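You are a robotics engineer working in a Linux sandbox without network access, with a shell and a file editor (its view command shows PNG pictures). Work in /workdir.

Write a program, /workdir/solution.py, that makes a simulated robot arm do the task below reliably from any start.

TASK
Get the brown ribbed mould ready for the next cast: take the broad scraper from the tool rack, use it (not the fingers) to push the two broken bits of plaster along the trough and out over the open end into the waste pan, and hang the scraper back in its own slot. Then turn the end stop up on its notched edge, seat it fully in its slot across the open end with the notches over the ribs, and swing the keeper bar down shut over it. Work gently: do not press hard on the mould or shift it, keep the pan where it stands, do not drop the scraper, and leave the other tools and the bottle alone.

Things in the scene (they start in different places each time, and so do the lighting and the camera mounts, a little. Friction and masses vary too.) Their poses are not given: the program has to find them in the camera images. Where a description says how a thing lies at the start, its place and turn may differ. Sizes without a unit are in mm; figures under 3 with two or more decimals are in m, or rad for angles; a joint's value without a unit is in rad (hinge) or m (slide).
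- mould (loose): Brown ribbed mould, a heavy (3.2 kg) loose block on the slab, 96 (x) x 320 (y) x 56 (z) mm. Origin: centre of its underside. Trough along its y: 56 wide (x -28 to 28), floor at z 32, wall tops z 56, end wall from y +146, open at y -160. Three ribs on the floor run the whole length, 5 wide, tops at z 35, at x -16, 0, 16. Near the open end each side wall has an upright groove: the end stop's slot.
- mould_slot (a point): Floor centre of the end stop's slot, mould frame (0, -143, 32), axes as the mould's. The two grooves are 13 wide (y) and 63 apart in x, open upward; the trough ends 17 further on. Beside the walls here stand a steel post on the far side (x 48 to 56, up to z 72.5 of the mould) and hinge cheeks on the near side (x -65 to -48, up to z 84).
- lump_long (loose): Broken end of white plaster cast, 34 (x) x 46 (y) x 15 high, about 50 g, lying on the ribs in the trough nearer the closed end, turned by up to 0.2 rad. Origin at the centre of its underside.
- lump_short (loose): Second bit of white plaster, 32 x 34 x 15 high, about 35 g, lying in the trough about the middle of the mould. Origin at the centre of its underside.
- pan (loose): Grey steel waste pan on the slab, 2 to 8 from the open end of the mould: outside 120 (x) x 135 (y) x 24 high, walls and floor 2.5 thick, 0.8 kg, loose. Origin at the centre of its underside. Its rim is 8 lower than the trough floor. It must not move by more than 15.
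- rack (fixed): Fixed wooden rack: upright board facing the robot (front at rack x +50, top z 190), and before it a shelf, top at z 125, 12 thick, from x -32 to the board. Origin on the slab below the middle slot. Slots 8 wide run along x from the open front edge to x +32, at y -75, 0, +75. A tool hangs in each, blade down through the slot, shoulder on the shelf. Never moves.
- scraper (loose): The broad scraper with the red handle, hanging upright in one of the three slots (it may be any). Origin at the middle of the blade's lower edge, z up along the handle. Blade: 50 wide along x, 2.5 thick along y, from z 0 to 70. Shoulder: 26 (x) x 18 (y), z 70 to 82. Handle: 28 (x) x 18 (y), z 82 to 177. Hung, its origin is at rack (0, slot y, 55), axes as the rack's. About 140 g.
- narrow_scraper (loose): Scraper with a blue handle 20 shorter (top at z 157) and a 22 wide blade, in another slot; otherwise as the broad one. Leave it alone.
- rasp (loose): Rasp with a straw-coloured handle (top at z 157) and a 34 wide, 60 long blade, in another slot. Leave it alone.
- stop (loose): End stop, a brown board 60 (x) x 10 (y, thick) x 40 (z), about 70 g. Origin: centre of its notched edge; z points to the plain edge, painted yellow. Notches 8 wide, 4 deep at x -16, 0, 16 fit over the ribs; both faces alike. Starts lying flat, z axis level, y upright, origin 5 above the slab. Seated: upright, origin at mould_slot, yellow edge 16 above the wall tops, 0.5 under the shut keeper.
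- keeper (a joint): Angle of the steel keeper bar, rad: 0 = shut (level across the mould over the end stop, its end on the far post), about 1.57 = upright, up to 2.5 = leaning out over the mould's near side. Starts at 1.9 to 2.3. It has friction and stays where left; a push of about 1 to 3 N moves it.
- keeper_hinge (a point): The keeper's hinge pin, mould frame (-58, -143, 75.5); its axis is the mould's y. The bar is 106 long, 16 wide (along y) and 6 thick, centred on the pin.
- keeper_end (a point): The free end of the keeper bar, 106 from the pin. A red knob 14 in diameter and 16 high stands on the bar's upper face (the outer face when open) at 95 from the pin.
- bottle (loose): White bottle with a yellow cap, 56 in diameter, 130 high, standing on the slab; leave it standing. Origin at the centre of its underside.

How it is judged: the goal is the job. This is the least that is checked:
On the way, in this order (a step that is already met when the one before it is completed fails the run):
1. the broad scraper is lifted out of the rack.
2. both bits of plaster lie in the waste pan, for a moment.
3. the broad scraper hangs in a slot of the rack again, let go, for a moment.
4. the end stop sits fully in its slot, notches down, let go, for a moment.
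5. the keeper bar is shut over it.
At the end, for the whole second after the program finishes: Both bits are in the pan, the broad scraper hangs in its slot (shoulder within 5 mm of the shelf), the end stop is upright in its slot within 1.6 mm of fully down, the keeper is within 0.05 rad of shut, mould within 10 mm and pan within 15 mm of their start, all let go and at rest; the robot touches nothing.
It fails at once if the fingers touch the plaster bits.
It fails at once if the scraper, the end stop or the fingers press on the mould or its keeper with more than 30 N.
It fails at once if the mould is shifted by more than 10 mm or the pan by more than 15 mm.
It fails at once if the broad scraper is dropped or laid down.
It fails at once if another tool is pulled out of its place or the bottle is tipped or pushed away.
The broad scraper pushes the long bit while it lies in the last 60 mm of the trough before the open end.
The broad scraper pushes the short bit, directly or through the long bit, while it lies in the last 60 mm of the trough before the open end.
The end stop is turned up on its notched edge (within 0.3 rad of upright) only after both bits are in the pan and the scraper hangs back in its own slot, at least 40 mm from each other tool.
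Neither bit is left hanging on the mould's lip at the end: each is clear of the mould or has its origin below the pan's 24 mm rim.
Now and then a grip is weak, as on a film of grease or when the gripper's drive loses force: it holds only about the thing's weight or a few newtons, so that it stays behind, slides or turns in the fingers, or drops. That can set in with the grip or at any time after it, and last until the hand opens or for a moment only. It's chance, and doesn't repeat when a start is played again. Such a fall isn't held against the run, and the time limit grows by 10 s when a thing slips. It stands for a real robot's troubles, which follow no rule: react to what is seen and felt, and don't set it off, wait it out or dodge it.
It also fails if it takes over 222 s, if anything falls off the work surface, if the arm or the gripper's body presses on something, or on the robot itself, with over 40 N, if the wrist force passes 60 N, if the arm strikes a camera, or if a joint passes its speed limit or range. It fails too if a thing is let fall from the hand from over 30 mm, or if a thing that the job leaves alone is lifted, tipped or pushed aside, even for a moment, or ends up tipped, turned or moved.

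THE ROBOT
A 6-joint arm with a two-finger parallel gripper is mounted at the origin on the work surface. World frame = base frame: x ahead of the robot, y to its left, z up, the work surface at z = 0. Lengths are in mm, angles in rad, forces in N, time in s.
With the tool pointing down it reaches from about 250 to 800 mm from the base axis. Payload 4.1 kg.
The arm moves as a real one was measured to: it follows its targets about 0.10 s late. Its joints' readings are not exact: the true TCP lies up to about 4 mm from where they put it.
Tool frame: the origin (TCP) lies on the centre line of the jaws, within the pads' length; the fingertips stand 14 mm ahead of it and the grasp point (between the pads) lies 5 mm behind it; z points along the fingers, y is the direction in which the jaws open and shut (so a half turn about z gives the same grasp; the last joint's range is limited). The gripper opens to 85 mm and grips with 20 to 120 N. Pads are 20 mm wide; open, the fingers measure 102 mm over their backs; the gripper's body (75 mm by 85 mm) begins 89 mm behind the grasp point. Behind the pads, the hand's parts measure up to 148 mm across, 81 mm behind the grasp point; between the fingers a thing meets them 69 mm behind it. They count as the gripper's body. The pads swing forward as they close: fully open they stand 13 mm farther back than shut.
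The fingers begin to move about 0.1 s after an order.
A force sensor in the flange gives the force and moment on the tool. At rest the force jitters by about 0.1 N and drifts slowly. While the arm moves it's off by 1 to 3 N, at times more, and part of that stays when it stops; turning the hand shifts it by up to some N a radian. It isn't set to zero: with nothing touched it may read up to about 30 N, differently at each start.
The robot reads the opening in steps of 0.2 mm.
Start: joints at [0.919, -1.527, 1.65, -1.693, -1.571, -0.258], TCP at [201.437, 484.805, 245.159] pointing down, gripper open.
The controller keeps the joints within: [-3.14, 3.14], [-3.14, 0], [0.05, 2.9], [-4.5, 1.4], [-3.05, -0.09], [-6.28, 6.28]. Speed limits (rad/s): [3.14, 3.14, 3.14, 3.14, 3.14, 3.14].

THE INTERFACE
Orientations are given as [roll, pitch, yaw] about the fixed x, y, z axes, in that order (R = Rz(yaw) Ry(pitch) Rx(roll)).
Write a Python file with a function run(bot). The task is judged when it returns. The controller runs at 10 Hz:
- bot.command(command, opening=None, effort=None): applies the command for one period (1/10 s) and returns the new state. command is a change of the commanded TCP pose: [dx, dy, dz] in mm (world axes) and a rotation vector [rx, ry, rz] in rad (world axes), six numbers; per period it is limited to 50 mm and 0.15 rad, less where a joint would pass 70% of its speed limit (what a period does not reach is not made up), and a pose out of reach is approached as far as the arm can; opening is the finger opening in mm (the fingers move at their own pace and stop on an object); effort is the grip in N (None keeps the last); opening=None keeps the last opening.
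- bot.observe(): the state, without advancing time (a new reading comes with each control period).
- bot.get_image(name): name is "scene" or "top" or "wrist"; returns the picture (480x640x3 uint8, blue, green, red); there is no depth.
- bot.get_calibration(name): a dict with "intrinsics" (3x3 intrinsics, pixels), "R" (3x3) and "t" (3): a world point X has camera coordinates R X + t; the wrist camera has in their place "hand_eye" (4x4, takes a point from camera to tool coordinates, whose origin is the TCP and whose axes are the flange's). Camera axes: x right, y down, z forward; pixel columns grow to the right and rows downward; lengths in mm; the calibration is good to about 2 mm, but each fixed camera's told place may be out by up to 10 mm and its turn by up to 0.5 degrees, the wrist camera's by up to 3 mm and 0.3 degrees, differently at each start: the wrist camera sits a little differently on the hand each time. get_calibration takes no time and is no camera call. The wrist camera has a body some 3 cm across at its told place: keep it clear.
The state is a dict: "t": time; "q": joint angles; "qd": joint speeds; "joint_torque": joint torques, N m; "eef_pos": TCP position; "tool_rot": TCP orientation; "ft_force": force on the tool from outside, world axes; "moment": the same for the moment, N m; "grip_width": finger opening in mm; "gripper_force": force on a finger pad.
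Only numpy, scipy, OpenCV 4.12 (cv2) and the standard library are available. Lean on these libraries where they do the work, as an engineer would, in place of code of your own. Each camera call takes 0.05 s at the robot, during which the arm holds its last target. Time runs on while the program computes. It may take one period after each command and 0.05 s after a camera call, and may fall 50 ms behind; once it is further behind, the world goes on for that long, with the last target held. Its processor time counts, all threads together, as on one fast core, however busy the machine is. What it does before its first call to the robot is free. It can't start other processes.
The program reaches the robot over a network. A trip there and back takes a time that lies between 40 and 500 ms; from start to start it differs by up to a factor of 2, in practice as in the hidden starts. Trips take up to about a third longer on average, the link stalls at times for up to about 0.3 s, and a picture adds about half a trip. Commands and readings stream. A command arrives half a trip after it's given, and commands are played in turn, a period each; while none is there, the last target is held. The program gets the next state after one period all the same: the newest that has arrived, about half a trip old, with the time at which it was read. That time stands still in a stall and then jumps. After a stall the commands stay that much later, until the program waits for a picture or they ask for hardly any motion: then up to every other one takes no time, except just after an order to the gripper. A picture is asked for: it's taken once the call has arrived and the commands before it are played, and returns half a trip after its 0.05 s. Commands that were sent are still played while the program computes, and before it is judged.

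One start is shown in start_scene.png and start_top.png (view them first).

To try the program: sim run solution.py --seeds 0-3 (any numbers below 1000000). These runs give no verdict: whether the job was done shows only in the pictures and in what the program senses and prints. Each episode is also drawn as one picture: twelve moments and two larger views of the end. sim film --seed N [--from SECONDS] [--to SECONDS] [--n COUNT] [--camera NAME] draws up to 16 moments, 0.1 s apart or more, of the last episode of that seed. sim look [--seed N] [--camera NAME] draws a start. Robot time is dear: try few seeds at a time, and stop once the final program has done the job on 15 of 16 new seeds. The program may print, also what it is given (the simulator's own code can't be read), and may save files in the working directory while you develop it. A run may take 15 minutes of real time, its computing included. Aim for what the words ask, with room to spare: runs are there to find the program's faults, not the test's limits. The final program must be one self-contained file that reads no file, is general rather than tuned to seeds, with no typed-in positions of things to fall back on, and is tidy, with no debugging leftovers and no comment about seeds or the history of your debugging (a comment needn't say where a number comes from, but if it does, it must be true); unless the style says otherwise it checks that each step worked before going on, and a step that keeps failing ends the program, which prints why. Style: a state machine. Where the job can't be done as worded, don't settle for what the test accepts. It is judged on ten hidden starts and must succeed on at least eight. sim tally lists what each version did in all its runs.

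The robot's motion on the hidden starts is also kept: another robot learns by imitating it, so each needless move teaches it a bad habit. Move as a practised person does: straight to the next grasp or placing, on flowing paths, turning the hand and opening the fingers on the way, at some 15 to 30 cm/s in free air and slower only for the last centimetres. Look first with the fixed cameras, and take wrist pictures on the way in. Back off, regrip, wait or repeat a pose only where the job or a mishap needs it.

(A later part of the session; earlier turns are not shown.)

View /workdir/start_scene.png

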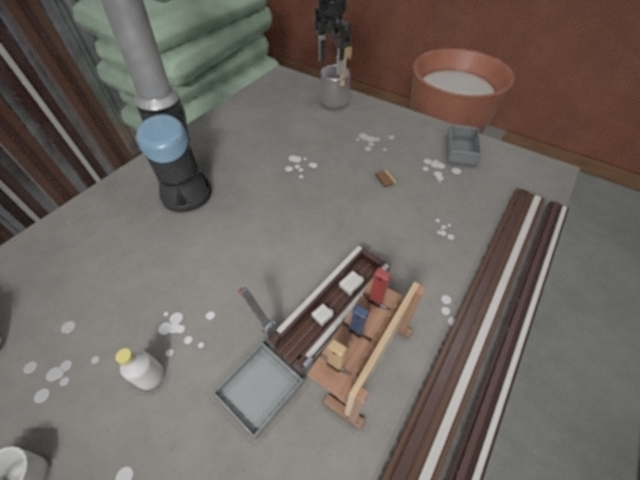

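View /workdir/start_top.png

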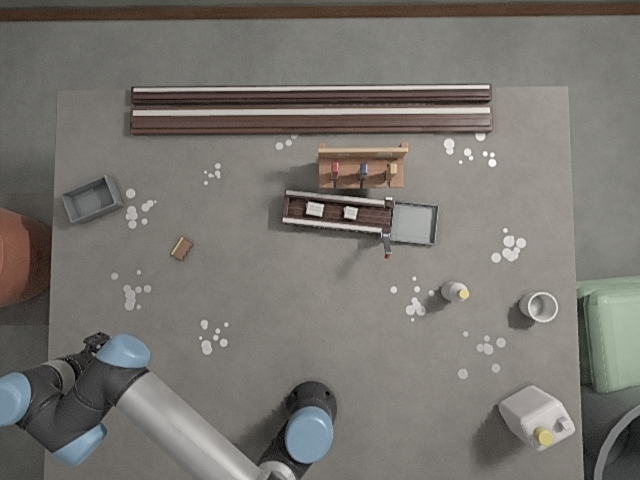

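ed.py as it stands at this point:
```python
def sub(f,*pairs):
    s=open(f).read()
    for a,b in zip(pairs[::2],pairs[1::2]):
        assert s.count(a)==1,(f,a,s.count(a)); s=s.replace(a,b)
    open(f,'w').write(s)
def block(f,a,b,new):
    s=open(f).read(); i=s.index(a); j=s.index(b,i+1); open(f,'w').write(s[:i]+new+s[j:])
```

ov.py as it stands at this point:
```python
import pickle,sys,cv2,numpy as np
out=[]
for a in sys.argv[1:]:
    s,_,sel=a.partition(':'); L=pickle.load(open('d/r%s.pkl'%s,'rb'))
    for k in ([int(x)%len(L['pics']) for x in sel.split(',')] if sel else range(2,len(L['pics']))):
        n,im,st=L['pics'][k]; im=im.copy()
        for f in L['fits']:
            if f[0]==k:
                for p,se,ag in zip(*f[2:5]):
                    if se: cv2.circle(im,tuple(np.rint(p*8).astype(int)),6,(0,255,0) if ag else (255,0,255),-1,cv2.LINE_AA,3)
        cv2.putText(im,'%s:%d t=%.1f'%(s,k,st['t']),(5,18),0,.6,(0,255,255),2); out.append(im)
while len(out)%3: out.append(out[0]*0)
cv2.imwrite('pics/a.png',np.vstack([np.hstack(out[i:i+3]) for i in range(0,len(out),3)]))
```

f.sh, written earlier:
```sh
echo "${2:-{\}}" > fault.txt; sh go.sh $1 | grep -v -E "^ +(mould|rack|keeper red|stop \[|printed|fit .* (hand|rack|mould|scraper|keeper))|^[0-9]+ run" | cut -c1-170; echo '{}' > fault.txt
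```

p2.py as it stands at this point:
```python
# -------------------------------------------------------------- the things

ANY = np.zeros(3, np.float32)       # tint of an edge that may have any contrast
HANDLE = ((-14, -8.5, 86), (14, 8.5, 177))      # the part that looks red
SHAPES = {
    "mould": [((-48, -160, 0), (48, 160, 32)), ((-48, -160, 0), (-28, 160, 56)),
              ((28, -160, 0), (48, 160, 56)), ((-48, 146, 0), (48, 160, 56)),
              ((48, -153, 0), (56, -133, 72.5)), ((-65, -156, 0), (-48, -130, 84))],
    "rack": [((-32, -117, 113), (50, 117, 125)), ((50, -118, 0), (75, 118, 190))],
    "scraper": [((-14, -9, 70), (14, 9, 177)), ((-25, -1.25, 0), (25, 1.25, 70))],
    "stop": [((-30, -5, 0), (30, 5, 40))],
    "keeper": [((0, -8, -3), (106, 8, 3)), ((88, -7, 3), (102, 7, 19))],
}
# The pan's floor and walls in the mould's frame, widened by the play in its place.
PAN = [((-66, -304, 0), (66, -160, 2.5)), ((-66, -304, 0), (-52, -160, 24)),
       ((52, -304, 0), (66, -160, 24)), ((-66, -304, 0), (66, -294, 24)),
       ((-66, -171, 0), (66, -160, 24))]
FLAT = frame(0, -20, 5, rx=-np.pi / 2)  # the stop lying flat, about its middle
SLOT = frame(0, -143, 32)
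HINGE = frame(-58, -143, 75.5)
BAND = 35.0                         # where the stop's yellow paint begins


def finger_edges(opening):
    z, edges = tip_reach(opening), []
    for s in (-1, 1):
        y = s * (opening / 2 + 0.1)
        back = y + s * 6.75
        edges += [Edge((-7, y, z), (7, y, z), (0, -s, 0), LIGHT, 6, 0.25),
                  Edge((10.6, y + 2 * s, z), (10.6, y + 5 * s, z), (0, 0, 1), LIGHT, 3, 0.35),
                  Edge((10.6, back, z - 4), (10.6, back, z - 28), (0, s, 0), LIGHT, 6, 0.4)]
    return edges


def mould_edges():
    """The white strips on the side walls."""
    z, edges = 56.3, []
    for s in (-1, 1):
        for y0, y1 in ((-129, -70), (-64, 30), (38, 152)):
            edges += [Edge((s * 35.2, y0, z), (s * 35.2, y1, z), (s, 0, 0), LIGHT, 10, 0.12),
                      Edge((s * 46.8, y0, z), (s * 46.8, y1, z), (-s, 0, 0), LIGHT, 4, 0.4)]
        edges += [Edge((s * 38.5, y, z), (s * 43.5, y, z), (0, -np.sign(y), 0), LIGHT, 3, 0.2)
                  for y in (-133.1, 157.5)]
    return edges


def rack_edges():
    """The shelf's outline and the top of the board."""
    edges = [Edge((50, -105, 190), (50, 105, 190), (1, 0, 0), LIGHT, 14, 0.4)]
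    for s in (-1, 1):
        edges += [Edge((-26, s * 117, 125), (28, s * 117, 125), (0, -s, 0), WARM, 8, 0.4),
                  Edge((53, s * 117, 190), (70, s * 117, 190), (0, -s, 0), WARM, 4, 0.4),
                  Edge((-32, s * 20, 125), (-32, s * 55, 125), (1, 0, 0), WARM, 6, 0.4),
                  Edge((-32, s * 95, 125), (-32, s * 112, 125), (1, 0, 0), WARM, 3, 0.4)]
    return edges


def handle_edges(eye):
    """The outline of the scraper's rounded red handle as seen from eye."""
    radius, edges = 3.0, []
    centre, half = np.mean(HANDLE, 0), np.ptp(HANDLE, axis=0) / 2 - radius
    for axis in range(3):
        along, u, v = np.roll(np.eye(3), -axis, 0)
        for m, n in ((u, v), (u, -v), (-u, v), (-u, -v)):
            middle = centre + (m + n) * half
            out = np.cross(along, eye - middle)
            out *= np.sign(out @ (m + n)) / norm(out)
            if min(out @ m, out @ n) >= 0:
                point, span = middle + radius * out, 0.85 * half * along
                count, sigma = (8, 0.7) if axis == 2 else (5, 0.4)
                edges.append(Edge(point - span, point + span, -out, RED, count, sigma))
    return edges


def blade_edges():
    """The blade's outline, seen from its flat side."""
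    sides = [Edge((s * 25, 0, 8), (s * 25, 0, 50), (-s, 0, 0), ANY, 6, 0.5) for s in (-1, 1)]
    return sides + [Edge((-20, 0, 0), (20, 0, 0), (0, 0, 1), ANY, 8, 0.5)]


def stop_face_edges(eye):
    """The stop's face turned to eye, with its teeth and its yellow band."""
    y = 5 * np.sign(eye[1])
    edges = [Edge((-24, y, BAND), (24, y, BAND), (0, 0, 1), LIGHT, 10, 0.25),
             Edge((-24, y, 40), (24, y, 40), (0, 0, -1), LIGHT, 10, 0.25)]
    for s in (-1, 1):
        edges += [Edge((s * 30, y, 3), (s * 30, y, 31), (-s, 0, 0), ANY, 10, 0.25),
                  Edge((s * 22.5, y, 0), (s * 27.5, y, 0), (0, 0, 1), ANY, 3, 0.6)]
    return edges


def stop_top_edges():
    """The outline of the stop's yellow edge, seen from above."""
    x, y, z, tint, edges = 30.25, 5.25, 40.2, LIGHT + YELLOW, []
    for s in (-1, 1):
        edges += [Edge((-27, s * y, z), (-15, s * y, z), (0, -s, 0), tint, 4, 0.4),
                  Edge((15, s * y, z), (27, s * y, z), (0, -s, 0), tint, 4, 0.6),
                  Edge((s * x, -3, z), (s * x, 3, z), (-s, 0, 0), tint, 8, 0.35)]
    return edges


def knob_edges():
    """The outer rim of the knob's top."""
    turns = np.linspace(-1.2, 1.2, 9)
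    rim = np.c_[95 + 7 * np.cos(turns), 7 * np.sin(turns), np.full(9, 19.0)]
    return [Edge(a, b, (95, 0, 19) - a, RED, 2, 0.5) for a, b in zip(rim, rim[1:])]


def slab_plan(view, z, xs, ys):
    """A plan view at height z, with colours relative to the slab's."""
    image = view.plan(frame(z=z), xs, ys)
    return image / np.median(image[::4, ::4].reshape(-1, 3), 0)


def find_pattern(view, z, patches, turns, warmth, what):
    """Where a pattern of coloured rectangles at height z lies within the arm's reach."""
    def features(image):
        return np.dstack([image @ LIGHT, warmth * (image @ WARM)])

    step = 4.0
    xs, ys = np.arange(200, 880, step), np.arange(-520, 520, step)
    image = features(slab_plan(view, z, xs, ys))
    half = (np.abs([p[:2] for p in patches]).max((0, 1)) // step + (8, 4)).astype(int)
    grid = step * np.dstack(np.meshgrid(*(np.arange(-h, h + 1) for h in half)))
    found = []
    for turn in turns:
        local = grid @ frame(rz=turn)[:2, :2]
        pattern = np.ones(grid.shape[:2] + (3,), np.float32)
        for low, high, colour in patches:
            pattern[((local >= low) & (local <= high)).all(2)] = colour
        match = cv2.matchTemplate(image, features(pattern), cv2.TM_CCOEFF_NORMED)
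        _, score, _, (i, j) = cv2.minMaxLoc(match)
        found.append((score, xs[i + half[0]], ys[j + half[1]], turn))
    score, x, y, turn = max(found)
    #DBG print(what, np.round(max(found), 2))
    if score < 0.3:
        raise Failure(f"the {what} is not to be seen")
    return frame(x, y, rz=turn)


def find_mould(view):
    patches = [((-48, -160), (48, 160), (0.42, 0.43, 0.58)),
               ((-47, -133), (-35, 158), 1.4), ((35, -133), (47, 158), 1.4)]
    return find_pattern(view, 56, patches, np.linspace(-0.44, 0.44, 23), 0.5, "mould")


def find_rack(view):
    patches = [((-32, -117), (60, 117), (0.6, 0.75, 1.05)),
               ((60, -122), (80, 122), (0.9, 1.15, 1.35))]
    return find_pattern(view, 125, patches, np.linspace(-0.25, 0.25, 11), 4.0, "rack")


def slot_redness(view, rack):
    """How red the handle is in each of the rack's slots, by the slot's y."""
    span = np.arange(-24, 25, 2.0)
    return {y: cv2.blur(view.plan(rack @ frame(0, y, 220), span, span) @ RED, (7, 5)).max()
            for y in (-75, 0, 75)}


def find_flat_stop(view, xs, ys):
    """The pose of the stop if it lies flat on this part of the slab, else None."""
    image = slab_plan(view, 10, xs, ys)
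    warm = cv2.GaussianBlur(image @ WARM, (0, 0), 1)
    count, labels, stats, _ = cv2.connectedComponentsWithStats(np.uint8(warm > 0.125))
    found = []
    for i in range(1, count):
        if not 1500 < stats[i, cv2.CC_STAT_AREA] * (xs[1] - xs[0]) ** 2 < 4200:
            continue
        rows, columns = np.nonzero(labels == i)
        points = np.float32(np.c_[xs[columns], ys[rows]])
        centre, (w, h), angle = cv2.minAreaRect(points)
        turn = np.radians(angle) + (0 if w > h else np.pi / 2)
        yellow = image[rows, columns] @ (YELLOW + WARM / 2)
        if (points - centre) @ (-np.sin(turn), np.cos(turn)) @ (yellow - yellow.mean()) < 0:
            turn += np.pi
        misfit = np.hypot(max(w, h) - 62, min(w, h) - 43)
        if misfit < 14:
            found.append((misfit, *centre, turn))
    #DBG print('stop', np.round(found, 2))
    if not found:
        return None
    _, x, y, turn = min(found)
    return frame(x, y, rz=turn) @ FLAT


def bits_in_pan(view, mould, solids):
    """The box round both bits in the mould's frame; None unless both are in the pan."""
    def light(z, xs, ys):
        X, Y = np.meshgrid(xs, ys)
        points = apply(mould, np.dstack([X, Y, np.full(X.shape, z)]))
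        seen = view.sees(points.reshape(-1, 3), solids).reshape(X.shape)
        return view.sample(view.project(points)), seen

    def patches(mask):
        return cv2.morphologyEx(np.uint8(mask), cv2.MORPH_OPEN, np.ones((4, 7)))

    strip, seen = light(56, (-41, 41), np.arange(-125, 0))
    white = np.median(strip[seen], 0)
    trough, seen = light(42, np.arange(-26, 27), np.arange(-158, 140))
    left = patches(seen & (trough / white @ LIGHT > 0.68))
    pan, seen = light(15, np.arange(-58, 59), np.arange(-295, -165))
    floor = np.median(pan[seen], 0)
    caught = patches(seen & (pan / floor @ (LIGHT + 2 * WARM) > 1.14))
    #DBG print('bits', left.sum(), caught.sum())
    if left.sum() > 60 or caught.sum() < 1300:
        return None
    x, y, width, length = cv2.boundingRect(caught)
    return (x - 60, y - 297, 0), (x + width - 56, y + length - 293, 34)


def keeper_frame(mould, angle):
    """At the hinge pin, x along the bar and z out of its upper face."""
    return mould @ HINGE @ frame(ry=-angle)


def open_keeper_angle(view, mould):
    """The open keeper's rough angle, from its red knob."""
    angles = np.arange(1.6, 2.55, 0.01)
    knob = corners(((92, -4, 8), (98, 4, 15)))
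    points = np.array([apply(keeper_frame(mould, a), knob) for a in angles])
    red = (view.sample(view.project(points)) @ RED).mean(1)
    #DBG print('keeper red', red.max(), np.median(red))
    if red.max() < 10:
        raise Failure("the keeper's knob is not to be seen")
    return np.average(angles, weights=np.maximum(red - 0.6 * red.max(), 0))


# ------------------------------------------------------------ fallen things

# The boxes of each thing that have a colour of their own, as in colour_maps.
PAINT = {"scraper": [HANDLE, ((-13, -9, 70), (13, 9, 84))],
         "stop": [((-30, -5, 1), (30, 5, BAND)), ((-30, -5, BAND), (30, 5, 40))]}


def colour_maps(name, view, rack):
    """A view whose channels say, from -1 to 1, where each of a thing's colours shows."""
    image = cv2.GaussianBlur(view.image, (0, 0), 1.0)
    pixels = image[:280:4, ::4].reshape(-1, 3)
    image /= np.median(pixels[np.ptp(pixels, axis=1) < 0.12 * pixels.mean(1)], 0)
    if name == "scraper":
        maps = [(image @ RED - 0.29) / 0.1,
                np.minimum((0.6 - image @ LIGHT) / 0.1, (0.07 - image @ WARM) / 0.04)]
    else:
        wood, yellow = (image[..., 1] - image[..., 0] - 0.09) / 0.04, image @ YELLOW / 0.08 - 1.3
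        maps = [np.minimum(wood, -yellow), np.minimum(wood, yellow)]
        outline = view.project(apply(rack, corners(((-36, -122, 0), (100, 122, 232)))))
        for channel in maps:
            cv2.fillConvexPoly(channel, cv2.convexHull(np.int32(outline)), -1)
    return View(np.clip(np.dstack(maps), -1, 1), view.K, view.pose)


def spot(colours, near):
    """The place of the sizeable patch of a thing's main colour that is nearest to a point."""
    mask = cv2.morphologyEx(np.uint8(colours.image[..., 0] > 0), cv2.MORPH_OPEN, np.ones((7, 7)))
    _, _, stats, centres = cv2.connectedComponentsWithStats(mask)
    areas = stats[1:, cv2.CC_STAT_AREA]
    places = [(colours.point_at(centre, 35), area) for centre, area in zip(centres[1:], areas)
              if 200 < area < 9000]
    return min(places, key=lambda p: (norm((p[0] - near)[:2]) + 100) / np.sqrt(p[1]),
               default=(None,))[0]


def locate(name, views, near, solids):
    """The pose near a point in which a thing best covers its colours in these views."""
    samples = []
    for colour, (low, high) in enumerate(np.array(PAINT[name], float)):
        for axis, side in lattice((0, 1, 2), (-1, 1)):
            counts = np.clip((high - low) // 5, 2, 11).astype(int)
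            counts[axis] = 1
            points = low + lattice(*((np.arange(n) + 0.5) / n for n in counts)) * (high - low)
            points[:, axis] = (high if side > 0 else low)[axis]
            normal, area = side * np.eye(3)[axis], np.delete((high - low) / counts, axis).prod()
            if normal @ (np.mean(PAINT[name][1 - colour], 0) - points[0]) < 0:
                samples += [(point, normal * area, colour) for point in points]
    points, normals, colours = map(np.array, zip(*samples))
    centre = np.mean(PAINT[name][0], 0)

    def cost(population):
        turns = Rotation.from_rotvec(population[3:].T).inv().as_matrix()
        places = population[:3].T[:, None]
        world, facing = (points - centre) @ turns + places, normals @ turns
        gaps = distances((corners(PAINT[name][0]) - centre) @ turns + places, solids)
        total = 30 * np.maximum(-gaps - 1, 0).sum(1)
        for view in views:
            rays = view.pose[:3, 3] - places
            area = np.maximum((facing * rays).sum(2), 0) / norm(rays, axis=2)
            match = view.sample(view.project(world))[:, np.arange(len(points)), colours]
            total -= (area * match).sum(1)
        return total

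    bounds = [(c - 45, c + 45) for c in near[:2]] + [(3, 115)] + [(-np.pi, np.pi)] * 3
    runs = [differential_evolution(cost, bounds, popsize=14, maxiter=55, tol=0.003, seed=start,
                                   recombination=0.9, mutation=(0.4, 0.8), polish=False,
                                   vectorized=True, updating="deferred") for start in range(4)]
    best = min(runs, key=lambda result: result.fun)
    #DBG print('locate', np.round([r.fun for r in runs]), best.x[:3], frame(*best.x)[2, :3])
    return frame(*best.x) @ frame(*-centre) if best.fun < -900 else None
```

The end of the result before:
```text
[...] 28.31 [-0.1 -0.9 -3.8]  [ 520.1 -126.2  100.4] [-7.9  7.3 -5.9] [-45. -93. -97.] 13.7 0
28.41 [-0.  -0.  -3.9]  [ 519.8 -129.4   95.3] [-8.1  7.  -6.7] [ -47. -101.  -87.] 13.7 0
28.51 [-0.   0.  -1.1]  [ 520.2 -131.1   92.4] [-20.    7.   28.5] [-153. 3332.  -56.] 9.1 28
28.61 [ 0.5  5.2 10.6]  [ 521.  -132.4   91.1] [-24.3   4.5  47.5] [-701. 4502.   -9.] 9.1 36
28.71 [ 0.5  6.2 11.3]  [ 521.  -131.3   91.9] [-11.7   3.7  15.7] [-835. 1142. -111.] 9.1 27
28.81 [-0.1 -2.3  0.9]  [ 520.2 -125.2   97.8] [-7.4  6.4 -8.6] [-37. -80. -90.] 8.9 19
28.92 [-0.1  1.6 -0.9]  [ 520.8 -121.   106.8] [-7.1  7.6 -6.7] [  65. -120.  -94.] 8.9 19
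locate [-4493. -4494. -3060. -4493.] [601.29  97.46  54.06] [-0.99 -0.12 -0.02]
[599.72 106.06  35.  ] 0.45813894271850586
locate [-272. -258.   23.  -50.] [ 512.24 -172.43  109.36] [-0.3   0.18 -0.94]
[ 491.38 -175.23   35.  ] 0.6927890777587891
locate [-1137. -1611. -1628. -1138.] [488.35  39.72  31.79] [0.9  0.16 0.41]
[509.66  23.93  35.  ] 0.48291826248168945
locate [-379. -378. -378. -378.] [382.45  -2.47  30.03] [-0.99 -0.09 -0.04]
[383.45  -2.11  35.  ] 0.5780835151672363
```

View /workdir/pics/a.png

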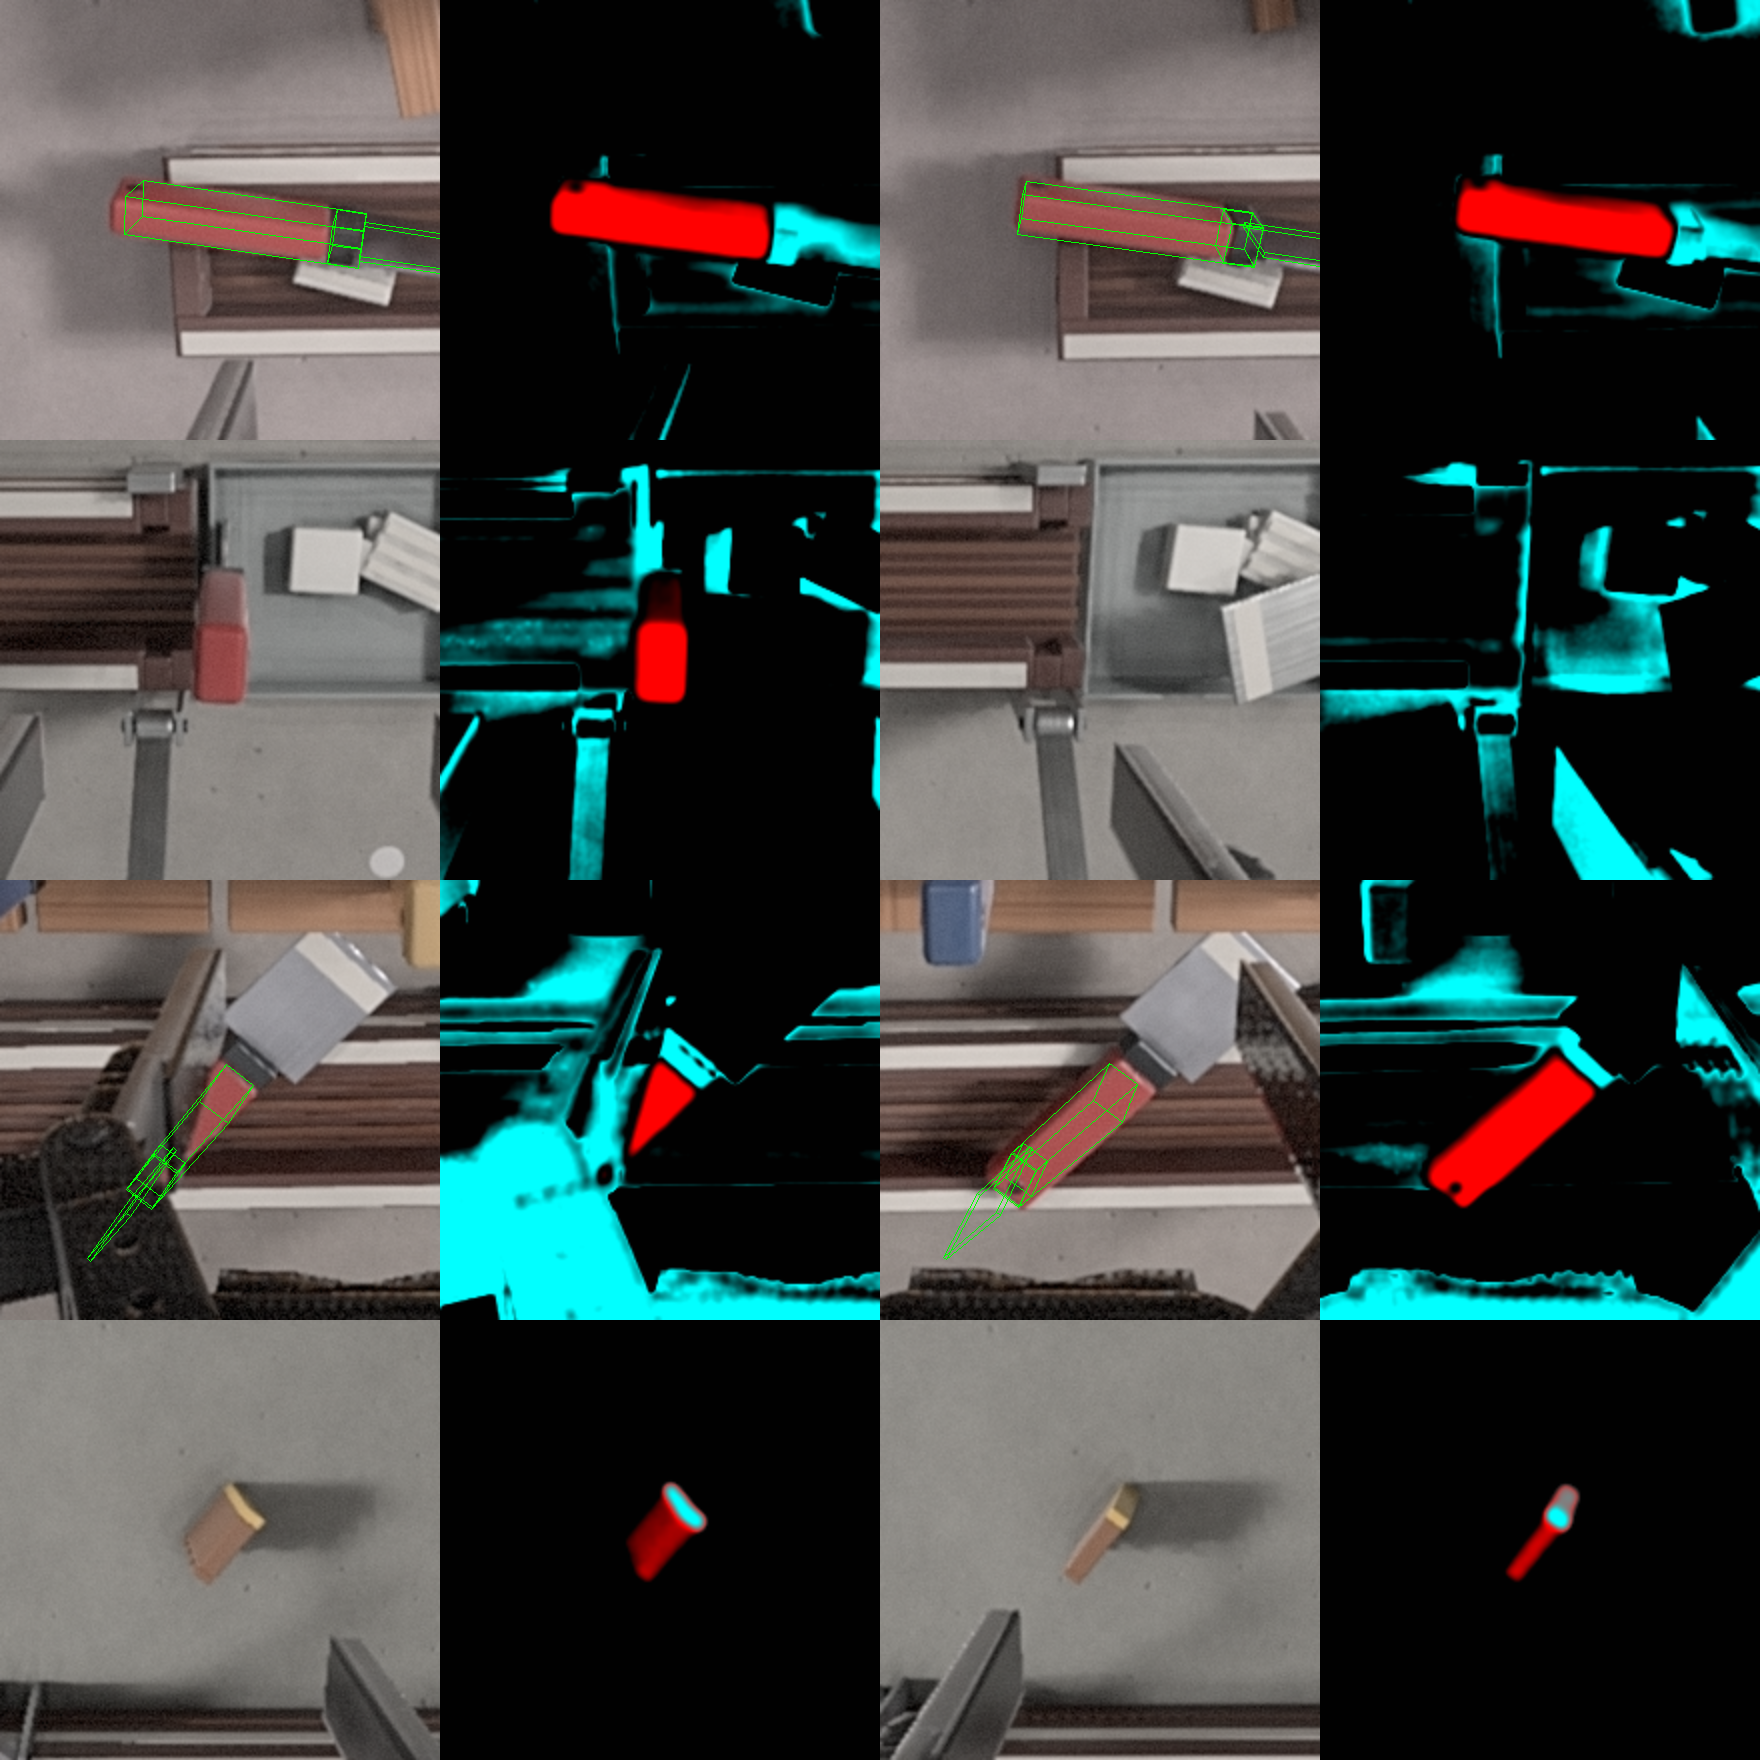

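```bash
cd /workdir; python3 - <<'E'
from ed import *
sub('p2.py','[HANDLE, ((-13, -9, 70), (13, 9, 84))]','[((-14, -9, 83), (14, 9, 177)), ((-13, -9, 70), (13, 9, 83))]',
'''        wood, yellow = (image[..., 1] - image[..., 0] - 0.09) / 0.04, image @ YELLOW / 0.08 - 1.3
''','''        wood = np.minimum((image[..., 1] - image[..., 0] - 0.06) / 0.025,
                          (cv2.GaussianBlur(image @ LIGHT, (0, 0), 2.5) - 0.62) / 0.1)
        yellow = (image @ YELLOW - 0.11) / 0.05
''','best.fun < -900','best.fun < -700')
E
sed -i 's/printed|/printed|slip scraper|/' f.sh
sh f.sh 4 "{'at':(1,16,5,5)}";  sh f.sh 8 "{'at':(1,75,5,5)}"; sh f.sh 9 "{'at':(3,22,4,5)}"; python3 ov.py 4:4,5,6,7 8:6,7,8,9 9:10,11,12,13
```

View /workdir/pics/a.png

```text
seed 4: ran (47.52 s, 0.84 s of it while the program computed)
  peaks (forces smoothed over 0.04 s; joint_speed as a share of its limit): {'wrist_N': 10.75, 'joint_speed': 0.43}
    INJECT 6.1333
    7.2 s: the scraper is not in the fingers
    locate [-3507. -3511. -3505. -3506.] [607.62  93.52  54.73] [-0.98 -0.19 -0.09]
    pick 18 [-25.04   0.   142.64   0.     2.26  -0.  ] [-0.12 -0.71 -0.7 ] [ 0.77  0.01 -0.63] 12
    GUARD 27.6167 [-5.94 -0.12 -0.49]
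    GUARD 33.825 [-5.09  1.01 -0.17]
    GUARD 40.125 [-2.18 -3.5  -0.02]
    GUARD 42.9083 [-2.57  3.11  1.93]
    GUARD 44.8083 [ 1.39 -7.02 -0.97]
    Stopped: the blade does not find its slot.
seed 8: ran (22.33 s, 0.95 s of it while the program computed)
  peaks (forces smoothed over 0.04 s; joint_speed as a share of its limit): {'wrist_N': 2.54, 'joint_speed': 0.43}
    bits 0 2581
    INJECT 13.1833
    14.9 s: the scraper is not in the fingers
    15.5 s: the scraper does not hang in its slot
    locate [-6085. -5846. -5920. -5918.] [496.3  -32.47  48.41] [0.78 0.62 0.01]
    Stopped: the scraper lies where the hand cannot take it.
seed 9: ran (45.78 s, 1.22 s of it while the program computed)
  peaks (forces smoothed over 0.04 s; joint_speed as a share of its limit): {'wrist_N': 13.29, 'joint_speed': 0.54}
    bits 0 2701
      fit 19.4 stop 45/46 d [-0.19  0.   -1.28  0.   -4.9   0.  ] sd [0.65 0.   0.88] res 0.11 J 
      fit 25.9 stop 32/32 d [ 0.66 -0.79  0.    0.    0.   -5.13] sd [0.74 0.75 0.  ] res 0.37 J 
    INJECT 28.6417
    29.5 s: the stop fell from the fingers
    locate [-3869. -3877. -3872. -3871.] [496.4  -28.74   4.05] [0. 1. 0.]
    pick 60 [ 0.    6.91 20.03  1.21 -1.21  1.21] [ 0. -0. -1.] [-0. -0. -1.] 22
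    Stopped: a pose is out of the arm's reach.
```

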